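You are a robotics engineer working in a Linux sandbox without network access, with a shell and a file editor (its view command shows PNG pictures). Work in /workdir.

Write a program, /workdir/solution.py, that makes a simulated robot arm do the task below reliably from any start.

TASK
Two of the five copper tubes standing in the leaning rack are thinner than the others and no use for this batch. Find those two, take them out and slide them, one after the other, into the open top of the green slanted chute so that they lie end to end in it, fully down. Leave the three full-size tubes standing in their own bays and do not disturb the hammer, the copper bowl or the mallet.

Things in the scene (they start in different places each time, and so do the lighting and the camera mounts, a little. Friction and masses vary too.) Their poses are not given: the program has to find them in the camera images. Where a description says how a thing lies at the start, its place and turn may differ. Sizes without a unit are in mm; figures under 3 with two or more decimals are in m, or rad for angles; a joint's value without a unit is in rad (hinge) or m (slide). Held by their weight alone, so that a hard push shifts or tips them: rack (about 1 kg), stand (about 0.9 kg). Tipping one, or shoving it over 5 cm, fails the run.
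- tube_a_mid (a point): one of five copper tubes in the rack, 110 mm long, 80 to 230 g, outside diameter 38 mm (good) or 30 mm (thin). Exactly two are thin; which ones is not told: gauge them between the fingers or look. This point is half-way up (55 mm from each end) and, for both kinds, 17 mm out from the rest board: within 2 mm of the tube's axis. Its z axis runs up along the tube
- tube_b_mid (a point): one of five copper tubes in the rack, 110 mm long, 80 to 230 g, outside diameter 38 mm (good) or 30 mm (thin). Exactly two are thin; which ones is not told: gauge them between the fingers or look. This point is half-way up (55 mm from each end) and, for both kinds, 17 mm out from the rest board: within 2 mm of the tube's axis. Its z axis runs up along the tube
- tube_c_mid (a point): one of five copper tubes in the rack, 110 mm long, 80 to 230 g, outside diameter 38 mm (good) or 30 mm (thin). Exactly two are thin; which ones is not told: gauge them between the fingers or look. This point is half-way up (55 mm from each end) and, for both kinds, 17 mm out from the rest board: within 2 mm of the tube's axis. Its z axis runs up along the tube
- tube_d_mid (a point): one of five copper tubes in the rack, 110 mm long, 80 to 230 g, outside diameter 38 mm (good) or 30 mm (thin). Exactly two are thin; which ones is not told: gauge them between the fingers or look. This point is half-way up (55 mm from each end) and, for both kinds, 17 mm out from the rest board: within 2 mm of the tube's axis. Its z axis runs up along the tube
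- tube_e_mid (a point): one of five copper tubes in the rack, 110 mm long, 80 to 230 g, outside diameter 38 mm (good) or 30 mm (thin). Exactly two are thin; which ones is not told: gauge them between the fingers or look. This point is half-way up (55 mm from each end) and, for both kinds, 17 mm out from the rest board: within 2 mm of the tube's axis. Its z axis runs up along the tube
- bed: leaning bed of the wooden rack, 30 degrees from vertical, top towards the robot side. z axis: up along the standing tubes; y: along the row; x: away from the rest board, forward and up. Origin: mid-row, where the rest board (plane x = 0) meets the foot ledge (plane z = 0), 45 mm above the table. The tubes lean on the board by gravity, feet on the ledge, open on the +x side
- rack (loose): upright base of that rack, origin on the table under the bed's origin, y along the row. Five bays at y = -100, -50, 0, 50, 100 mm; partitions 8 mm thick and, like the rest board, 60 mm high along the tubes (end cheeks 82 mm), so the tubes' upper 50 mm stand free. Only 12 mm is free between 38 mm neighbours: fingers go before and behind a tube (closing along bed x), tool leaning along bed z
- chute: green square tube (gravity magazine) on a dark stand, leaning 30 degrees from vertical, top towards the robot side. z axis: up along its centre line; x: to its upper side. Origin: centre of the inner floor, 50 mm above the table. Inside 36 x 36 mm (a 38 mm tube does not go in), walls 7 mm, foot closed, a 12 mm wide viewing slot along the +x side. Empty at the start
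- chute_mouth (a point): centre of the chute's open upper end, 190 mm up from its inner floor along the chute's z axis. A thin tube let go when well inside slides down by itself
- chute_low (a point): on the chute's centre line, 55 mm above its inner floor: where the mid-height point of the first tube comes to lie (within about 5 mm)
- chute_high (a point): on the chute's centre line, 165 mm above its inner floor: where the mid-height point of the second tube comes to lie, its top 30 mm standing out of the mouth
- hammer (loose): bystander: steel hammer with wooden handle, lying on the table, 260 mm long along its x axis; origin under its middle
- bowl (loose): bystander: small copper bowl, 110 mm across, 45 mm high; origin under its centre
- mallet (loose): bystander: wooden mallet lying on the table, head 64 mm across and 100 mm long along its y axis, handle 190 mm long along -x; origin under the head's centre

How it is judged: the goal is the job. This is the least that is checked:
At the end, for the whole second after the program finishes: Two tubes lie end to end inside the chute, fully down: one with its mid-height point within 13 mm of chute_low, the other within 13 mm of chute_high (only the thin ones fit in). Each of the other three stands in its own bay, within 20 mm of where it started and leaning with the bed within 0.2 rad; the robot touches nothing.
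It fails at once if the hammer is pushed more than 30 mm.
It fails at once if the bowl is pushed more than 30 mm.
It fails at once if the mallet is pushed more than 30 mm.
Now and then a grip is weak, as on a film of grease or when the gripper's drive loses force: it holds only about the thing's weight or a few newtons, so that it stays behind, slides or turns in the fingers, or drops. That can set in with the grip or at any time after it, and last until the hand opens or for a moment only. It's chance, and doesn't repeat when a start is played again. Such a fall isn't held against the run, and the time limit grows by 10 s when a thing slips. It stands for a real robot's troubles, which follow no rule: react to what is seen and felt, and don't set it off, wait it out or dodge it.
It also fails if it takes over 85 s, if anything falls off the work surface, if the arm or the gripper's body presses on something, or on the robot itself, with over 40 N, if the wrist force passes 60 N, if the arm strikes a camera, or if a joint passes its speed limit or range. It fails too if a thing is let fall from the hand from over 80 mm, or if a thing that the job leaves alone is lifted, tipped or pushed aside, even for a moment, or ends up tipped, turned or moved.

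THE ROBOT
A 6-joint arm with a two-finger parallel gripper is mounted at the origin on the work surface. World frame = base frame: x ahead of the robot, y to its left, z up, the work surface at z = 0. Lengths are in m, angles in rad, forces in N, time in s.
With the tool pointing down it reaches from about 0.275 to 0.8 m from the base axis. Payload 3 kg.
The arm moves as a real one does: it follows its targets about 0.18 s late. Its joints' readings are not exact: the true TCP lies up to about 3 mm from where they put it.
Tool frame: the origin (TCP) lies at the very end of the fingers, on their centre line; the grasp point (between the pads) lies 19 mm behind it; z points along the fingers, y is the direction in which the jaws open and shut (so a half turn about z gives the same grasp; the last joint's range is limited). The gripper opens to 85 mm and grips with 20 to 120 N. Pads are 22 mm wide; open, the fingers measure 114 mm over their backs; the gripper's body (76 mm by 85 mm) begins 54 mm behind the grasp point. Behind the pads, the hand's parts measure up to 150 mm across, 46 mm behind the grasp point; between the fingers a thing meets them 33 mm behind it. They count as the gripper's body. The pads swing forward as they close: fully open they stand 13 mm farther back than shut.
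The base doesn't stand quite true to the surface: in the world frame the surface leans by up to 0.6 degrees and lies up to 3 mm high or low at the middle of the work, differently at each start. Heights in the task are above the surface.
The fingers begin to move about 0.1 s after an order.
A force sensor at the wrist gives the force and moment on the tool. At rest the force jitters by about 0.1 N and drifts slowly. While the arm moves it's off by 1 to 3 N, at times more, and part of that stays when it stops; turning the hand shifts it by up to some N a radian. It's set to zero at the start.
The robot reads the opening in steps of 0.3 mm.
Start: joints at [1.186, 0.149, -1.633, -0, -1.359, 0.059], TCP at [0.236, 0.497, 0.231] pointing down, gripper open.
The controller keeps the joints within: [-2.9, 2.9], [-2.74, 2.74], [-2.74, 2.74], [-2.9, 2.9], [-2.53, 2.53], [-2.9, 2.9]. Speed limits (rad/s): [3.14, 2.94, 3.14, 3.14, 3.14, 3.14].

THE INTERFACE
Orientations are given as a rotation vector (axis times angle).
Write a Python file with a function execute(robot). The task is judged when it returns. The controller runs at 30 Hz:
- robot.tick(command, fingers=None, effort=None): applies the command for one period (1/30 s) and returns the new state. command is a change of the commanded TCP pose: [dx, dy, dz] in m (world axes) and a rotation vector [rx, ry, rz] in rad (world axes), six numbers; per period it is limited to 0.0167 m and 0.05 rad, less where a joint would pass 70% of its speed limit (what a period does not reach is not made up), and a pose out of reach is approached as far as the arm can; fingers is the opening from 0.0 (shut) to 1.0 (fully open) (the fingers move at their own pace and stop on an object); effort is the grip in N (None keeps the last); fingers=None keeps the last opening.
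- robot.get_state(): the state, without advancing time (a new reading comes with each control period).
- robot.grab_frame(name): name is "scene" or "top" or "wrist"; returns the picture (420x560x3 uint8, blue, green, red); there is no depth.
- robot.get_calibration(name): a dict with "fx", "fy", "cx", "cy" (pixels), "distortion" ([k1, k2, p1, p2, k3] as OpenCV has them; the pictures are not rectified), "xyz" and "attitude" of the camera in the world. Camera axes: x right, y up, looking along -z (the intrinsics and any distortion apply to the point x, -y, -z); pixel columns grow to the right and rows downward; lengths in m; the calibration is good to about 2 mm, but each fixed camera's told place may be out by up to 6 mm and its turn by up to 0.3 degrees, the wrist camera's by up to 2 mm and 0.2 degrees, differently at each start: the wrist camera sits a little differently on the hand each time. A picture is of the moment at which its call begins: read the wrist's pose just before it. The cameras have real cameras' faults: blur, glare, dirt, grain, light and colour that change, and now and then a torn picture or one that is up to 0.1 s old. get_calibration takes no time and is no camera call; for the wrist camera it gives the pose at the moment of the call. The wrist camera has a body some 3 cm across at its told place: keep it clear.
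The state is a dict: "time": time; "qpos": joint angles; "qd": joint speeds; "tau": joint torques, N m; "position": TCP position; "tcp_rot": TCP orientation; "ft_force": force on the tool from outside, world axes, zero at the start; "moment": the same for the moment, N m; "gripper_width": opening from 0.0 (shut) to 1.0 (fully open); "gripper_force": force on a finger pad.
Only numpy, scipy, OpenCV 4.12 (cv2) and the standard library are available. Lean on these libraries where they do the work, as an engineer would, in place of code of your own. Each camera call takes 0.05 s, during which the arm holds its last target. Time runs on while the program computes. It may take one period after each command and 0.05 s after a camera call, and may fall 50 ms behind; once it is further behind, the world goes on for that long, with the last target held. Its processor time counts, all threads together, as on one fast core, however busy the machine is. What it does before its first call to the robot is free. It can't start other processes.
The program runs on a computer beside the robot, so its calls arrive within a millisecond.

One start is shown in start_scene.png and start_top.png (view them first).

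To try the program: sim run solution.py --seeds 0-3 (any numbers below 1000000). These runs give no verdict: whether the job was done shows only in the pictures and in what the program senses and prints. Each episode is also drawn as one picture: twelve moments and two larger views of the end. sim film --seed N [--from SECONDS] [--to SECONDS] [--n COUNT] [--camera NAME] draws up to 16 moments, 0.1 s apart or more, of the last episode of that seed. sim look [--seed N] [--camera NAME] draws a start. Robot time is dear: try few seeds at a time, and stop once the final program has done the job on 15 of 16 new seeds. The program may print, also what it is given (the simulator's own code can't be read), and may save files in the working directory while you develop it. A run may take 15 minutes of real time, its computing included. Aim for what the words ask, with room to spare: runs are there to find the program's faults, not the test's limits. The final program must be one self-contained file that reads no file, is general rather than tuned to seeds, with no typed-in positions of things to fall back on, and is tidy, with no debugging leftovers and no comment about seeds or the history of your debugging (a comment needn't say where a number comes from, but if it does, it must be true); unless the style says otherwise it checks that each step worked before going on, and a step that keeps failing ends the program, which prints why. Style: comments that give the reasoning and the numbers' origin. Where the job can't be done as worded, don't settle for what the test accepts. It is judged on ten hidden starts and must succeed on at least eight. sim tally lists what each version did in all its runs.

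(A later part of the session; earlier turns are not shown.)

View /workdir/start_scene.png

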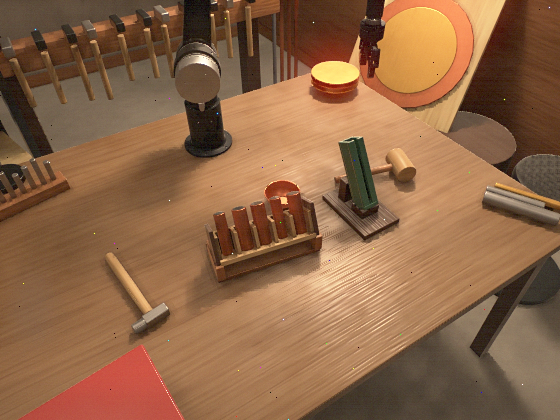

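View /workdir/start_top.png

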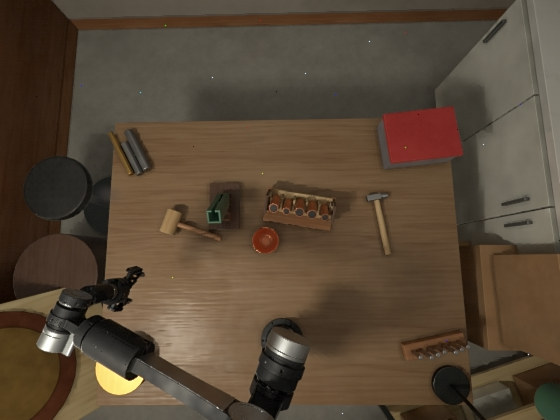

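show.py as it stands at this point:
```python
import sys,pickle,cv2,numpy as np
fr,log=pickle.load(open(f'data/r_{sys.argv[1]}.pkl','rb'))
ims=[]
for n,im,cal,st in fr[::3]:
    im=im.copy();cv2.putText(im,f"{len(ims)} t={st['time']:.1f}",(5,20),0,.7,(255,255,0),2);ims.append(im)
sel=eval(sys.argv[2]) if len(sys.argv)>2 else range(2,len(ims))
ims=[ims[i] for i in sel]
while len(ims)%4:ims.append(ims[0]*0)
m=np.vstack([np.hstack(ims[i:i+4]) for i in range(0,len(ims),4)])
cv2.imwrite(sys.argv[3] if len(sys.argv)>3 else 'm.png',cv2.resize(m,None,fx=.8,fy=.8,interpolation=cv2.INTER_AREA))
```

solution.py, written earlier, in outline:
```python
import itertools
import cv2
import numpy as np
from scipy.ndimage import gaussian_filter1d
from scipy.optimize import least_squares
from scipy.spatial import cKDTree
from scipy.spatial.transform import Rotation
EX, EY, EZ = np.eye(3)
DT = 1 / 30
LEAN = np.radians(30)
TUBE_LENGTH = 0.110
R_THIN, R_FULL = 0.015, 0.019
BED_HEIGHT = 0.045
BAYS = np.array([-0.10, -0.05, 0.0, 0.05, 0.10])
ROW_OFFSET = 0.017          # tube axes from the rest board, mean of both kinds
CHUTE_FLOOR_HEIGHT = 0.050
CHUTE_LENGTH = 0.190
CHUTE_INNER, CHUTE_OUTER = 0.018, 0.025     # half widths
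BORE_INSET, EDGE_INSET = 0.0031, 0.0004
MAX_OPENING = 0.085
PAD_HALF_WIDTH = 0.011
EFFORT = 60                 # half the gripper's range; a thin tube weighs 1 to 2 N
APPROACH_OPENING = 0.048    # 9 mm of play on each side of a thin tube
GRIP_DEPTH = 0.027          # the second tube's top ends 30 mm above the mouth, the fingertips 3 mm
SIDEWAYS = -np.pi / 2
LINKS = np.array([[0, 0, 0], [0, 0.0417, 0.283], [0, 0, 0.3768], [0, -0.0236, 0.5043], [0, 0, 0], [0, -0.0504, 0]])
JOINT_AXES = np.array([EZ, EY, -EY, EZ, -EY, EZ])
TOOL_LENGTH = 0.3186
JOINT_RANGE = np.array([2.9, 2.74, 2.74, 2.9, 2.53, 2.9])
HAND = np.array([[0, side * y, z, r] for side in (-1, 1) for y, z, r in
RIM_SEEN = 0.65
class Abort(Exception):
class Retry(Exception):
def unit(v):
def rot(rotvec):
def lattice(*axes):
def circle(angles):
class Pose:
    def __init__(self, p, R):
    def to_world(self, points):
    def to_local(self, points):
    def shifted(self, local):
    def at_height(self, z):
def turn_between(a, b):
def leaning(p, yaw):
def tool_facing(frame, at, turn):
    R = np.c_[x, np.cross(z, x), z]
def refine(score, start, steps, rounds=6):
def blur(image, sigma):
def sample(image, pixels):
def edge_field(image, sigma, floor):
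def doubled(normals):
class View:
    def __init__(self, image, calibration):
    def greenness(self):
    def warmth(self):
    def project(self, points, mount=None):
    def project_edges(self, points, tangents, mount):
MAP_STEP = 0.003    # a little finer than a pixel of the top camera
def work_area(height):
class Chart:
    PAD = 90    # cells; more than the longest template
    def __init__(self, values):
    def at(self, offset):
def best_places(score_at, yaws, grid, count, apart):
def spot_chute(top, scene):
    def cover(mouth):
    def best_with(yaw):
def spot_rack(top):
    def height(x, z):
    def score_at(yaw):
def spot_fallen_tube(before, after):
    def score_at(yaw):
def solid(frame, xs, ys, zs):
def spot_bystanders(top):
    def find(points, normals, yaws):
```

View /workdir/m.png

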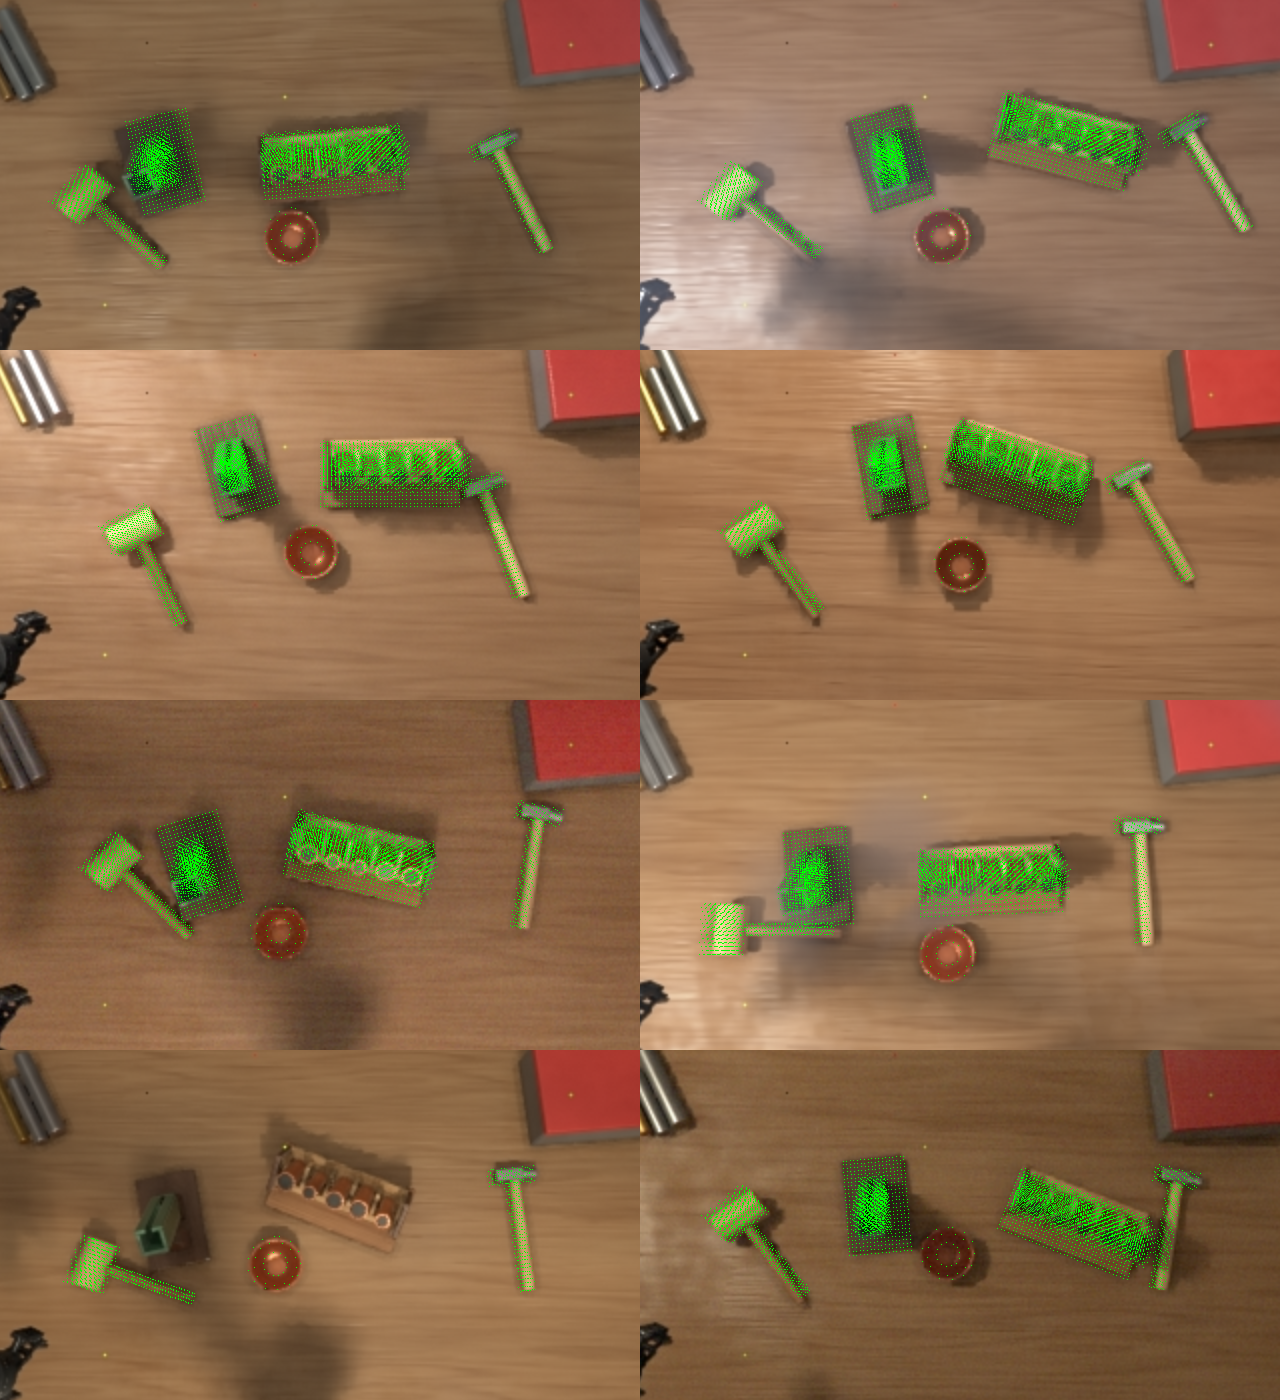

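```bash
cd /workdir; cat > inj.py <<'E'
def DROP(key):
    g=np.random.default_rng(key+SALT); return (int(g.integers(1,3)), round(g.uniform(2.0,3.4),2), 0.35)
SALT=0
E
cat > noinj.py <<'E'
def DROP(key): return None
E
cat solution.py rec.py inj.py > dev.py; sim run dev.py --seeds 2-5
```

```text
seed 2: stopped at 77.50 s: the program stopped with an error, or used up its computing time (77.5 s, 3.03 s of it while the program computed)
  peaks (forces smoothed over 0.04 s; joint_speed as a share of its limit): {'wrist_N': 17.72, 'joint_speed': 0.57}
  printed:
    Traceback (most recent call last):
      File "/workdir/dev.py", line 1139, in execute
        finally: _pk.dump((r.frames,r.log),open(f'data/r_{key}.pkl','wb'))
                 ~~~~~~~~^^^^^^^^^^^^^^^^^^^^^^^^^^^^^^^^^^^^^^^^^^^^^^^^^
    OSError: [Errno 27] File too large
    key 97601 (2, 2.63, 0.35)
     10.3 s  thin tubes in bays [2, 3], counted from 0 on the robot's right
     22.1 s  let go of the tube 78 mm inside the chute
    INJECT 30.8 [437.6  14.4 319.3]
     31.5 s  the tube has slipped out of the fingers
     37.0 s  bay 3 is empty
    lie 0.59 [368.6 284.5  15.7  24.4  -2. ] 0.7136963019789346
     42.8 s  found the fallen tube at x 0.37, y 0.28
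    room [(12, 45, 1), (12, 30, 1), (12, 15, 1), (12, 0, 1), (-12, 45, -1), (-10, 30, -1), (-10, 15, -1), (-10, 0, -1)]
    plan 1 30 0 False
     53.3 s  the tube has caught 2 mm past the mouth
     55.2 s  the tube has caught 2 mm past the mouth
     55.5 s  the tube has moved in the fingers: 20 mm deep, turned by -5 degrees
     57.1 s  the tube has caught 3 mm past the mouth
     58.9 s  the tube has caught 3 mm past the mouth
     63.5 s  let go of the tube 74 mm inside the chute
     69.3 s  the chute has shifted
    lie 0.06 [241.8 365.   14.7 159.1   0.1] 0.6658816866425346
    lie 0.27 [502.7 188.   15.7  11.    0. ] 0.6658816866425346
    lie 0.07 [313.4 313.2  15.7 123.    0. ] 0.6658816866425346
    stopped: a thin tube is missing: it is not seen in its bay, in the chute or on the table
seed 3: ran (60.73 s, 2.67 s of it while the program computed)
  peaks (forces smoothed over 0.04 s; joint_speed as a share of its limit): {'wrist_N': 17.52, 'joint_speed': 0.57}
  printed:
    key 32339 (1, 3.02, 0.35)
     11.3 s  thin tubes in bays [1, 3], counted from 0 on the robot's right
    INJECT 18.6 [494.4 113.9 323.4]
     19.2 s  the tube has slipped out of the fingers
     24.6 s  bay 1 is empty
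     35.0 s  let go of the tube 78 mm inside the chute
    lie 0.71 [380.6 157.2  15.7  -4.6  -0.1] 0.6304900353888698
     43.0 s  found the fallen tube at x 0.38, y 0.16
    room [(12, 45, 1), (12, 30, 1), (12, 15, 1), (12, 0, 1), (-51, 45, -1), (-49, 30, -1), (5, 15, -1), (12, 0, -1)]
    plan 1 15 0 False
     55.6 s  let go of the tube 74 mm inside the chute
     59.3 s  done: the second tube stands on the first
seed 4: ran (41.54 s, 1.57 s of it while the program computed)
  peaks (forces smoothed over 0.04 s; joint_speed as a share of its limit): {'wrist_N': 8.37, 'joint_speed': 0.55}
  printed:
    key 9663 (2, 3.27, 0.35)
     12.1 s  thin tubes in bays [0, 3], counted from 0 on the robot's right
     24.4 s  let go of the tube 78 mm inside the chute
    [force drop] 30.6 31
    weak grip of 8 N: gripping again
     38.7 s  let go of the tube 78 mm inside the chute
     40.1 s  done: the second tube stands on the first
seed 5: ran (65.27 s, 2.58 s of it while the program computed)
  peaks (forces smoothed over 0.04 s; joint_speed as a share of its limit): {'wrist_N': 16.83, 'joint_speed': 0.58}
  printed:
    key 27912 (2, 2.73, 0.35)
     10.6 s  thin tubes in bays [1, 3], counted from 0 on the robot's right
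     22.3 s  let go of the tube 78 mm inside the chute
    INJECT 30.9 [437.8  29.5 327.7]
     31.6 s  the tube has slipped out of the fingers
     36.8 s  bay 3 is empty
    lie 0.57 [338.4 145.3  16.8 147.    4.2] -0.2775125540291565
     42.3 s  found the fallen tube at x 0.34, y 0.15
    room [(-26, 45, 1), (-33, 30, 1), (-19, 15, 1), (7, 0, 1), (12, 45, -1), (12, 30, -1), (12, 15, -1), (12, 0, -1)]
    plan -1 45 0 False
     54.5 s  the tube has caught 1 mm past the mouth
     56.3 s  the tube has caught 1 mm past the mouth
     56.6 s  the tube has moved in the fingers: 20 mm deep, turned by -1 degrees
     60.5 s  let go of the tube 76 mm inside the chute
     63.9 s  done: the second tube stands on the first
seed 2 drawn, picture: /workdir/pics/film_21_2.png
seed 3 drawn, picture: /workdir/pics/film_21_3.png
seed 4 drawn, picture: /workdir/pics/film_21_4.png
seed 5 drawn, picture: /workdir/pics/film_21_5.png
4 run
```

```bash
cd /workdir; python3 - <<'E'
import pickle
fr,log=pickle.load(open('data/r_27912.pkl','rb'));print([(i,f[0],round(f[3]['time'],1)) for i,f in enumerate(fr[::3])])
E
python3 show.py 27912 "range(-12,0)"; sim film --seed 2 --from 51 --to 70 --n 16 --camera wrist
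```

View /workdir/m.png

View /workdir/pics/film_21_2.png

```text
[(0, 'top', 0.0), (1, 'scene', 0.1), (2, 'wrist', 3.5), (3, 'wrist', 6.0), (4, 'wrist', 8.4), (5, 'wrist', 10.6), (6, 'wrist', 12.8), (7, 'wrist', 16.1), (8, 'wrist', 18.2), (9, 'wrist', 21.6), (10, 'wrist', 23.8), (11, 'wrist', 26.0), (12, 'wrist', 29.1), (13, 'wrist', 31.1), (14, 'wrist', 33.4), (15, 'wrist', 35.6), (16, 'wrist', 36.8), (17, 'top', 39.8), (18, 'scene', 39.9), (19, 'wrist', 42.3), (20, 'wrist', 45.9), (21, 'wrist', 49.4), (22, 'wrist', 52.6), (23, 'wrist', 54.7), (24, 'wrist', 56.5), (25, 'wrist', 59.9), (26, 'wrist', 63.8)]
picture: /workdir/pics/part_0_2.png
```

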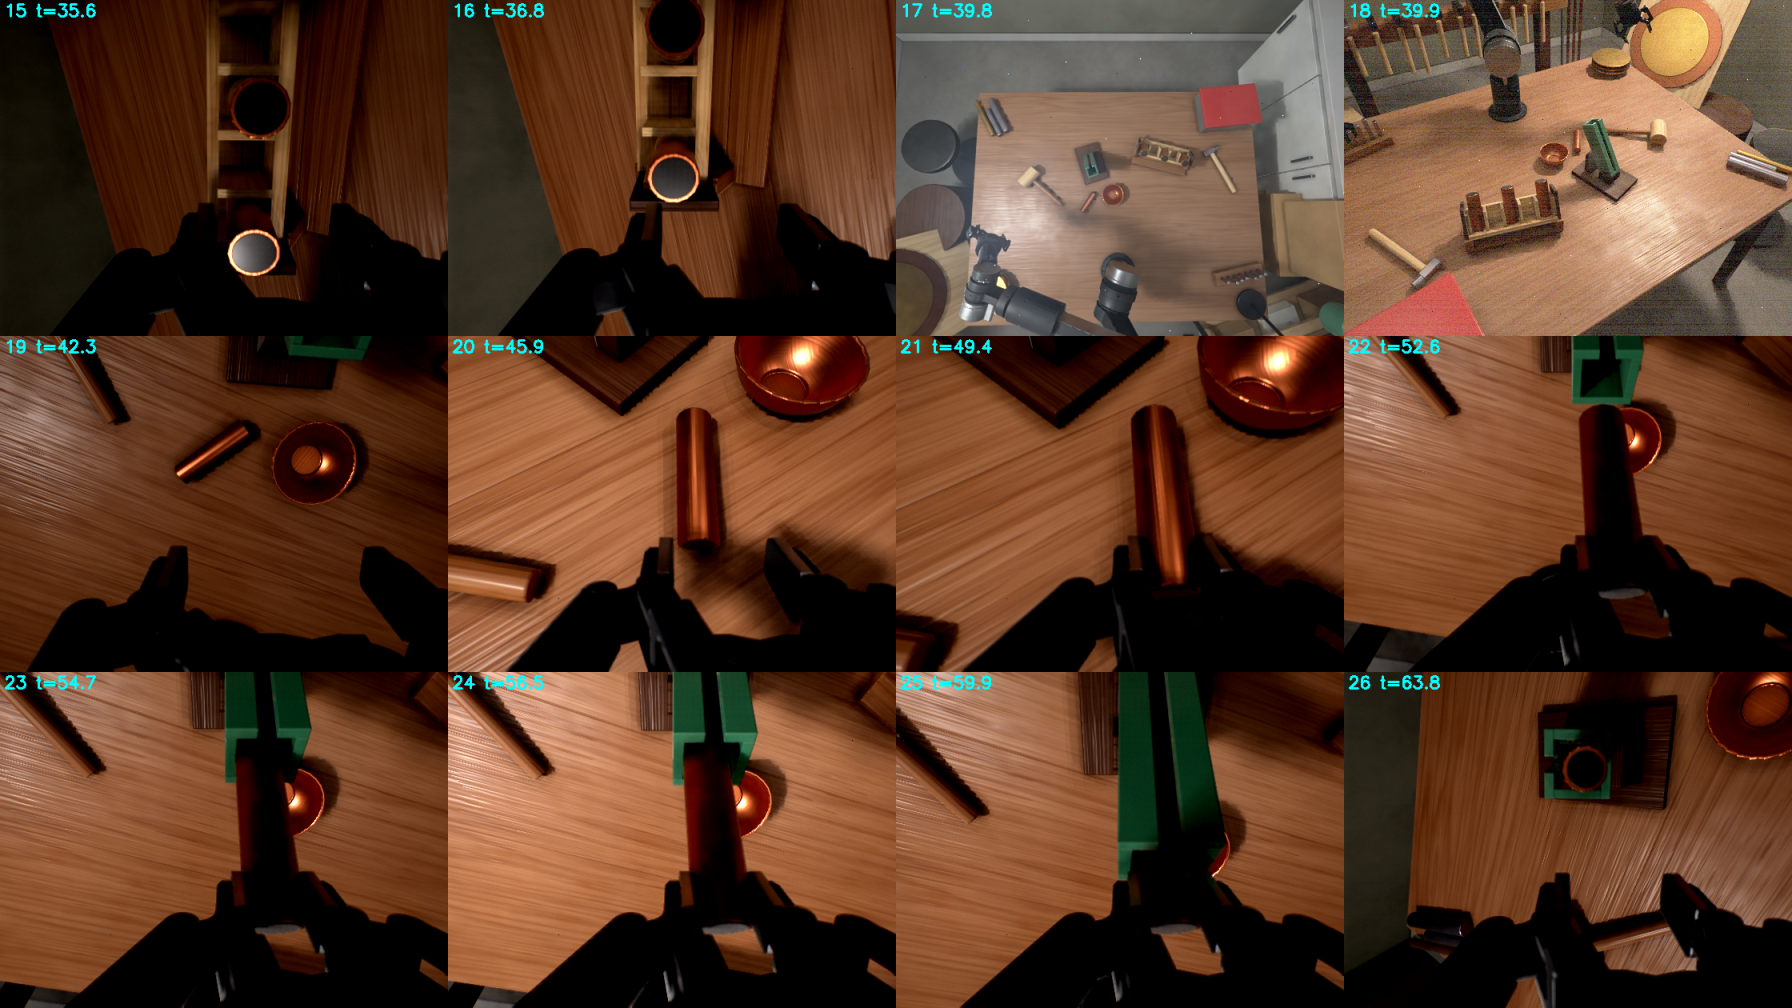

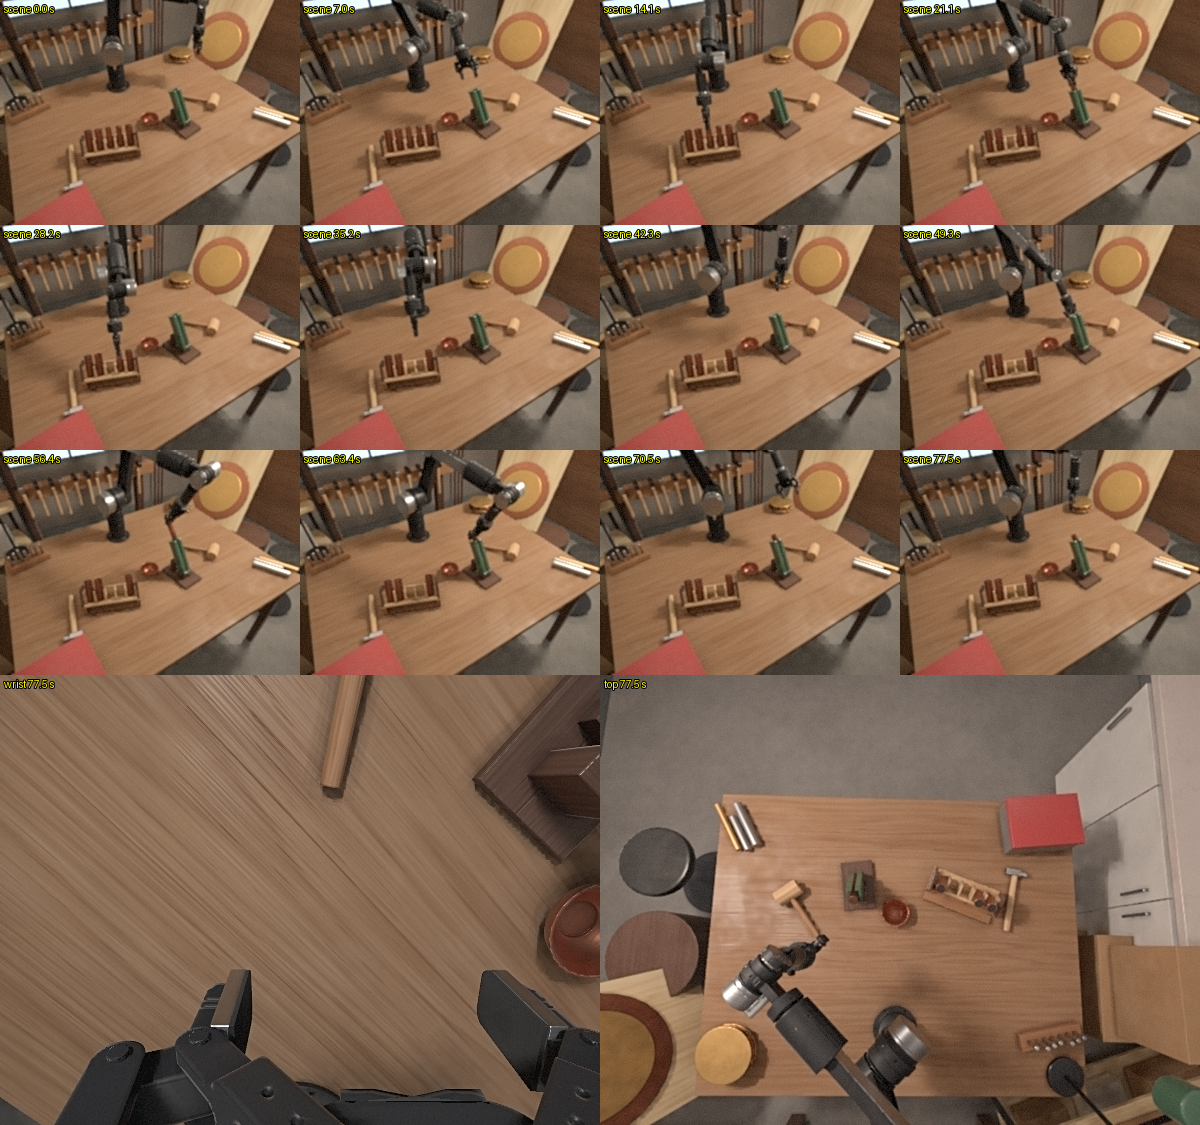

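View /workdir/pics/part_0_2.png

```bash
cd /workdir; cat > t12.py <<'E'
from solution import *
import pickle
np.set_printoptions(precision=1,suppress=True,linewidth=160)
for k,t0,t1 in((27912,46.5,60.5),(32339,47,56)):
    fr,log=pickle.load(open(f'data/r_{k}.pkl','rb'))
    L=[l[2] for l in log if t0<l[2]['time']<t1]
    W=np.ones((500,1800,3),np.uint8)*255
    T=np.array([s['time'] for s in L])-t0;F=np.array([s['ft_force'] for s in L]);P=np.array([s['position'] for s in L])
    for a,c in enumerate([(0,0,255),(0,160,0),(255,0,0)]): cv2.polylines(W,[np.int32(np.c_[T*125,300-F[:,a]*12])],False,c)
    cv2.polylines(W,[np.int32(np.c_[T*125,500-P[:,2]*1200])],False,(0,0,0))
    cv2.imwrite(f'f{k}.png',W)
cv2.imwrite('m3.png',np.vstack([cv2.imread(f'f{k}.png') for k in (27912,32339)]))
E
python3 t12.py
```

View /workdir/m3.png

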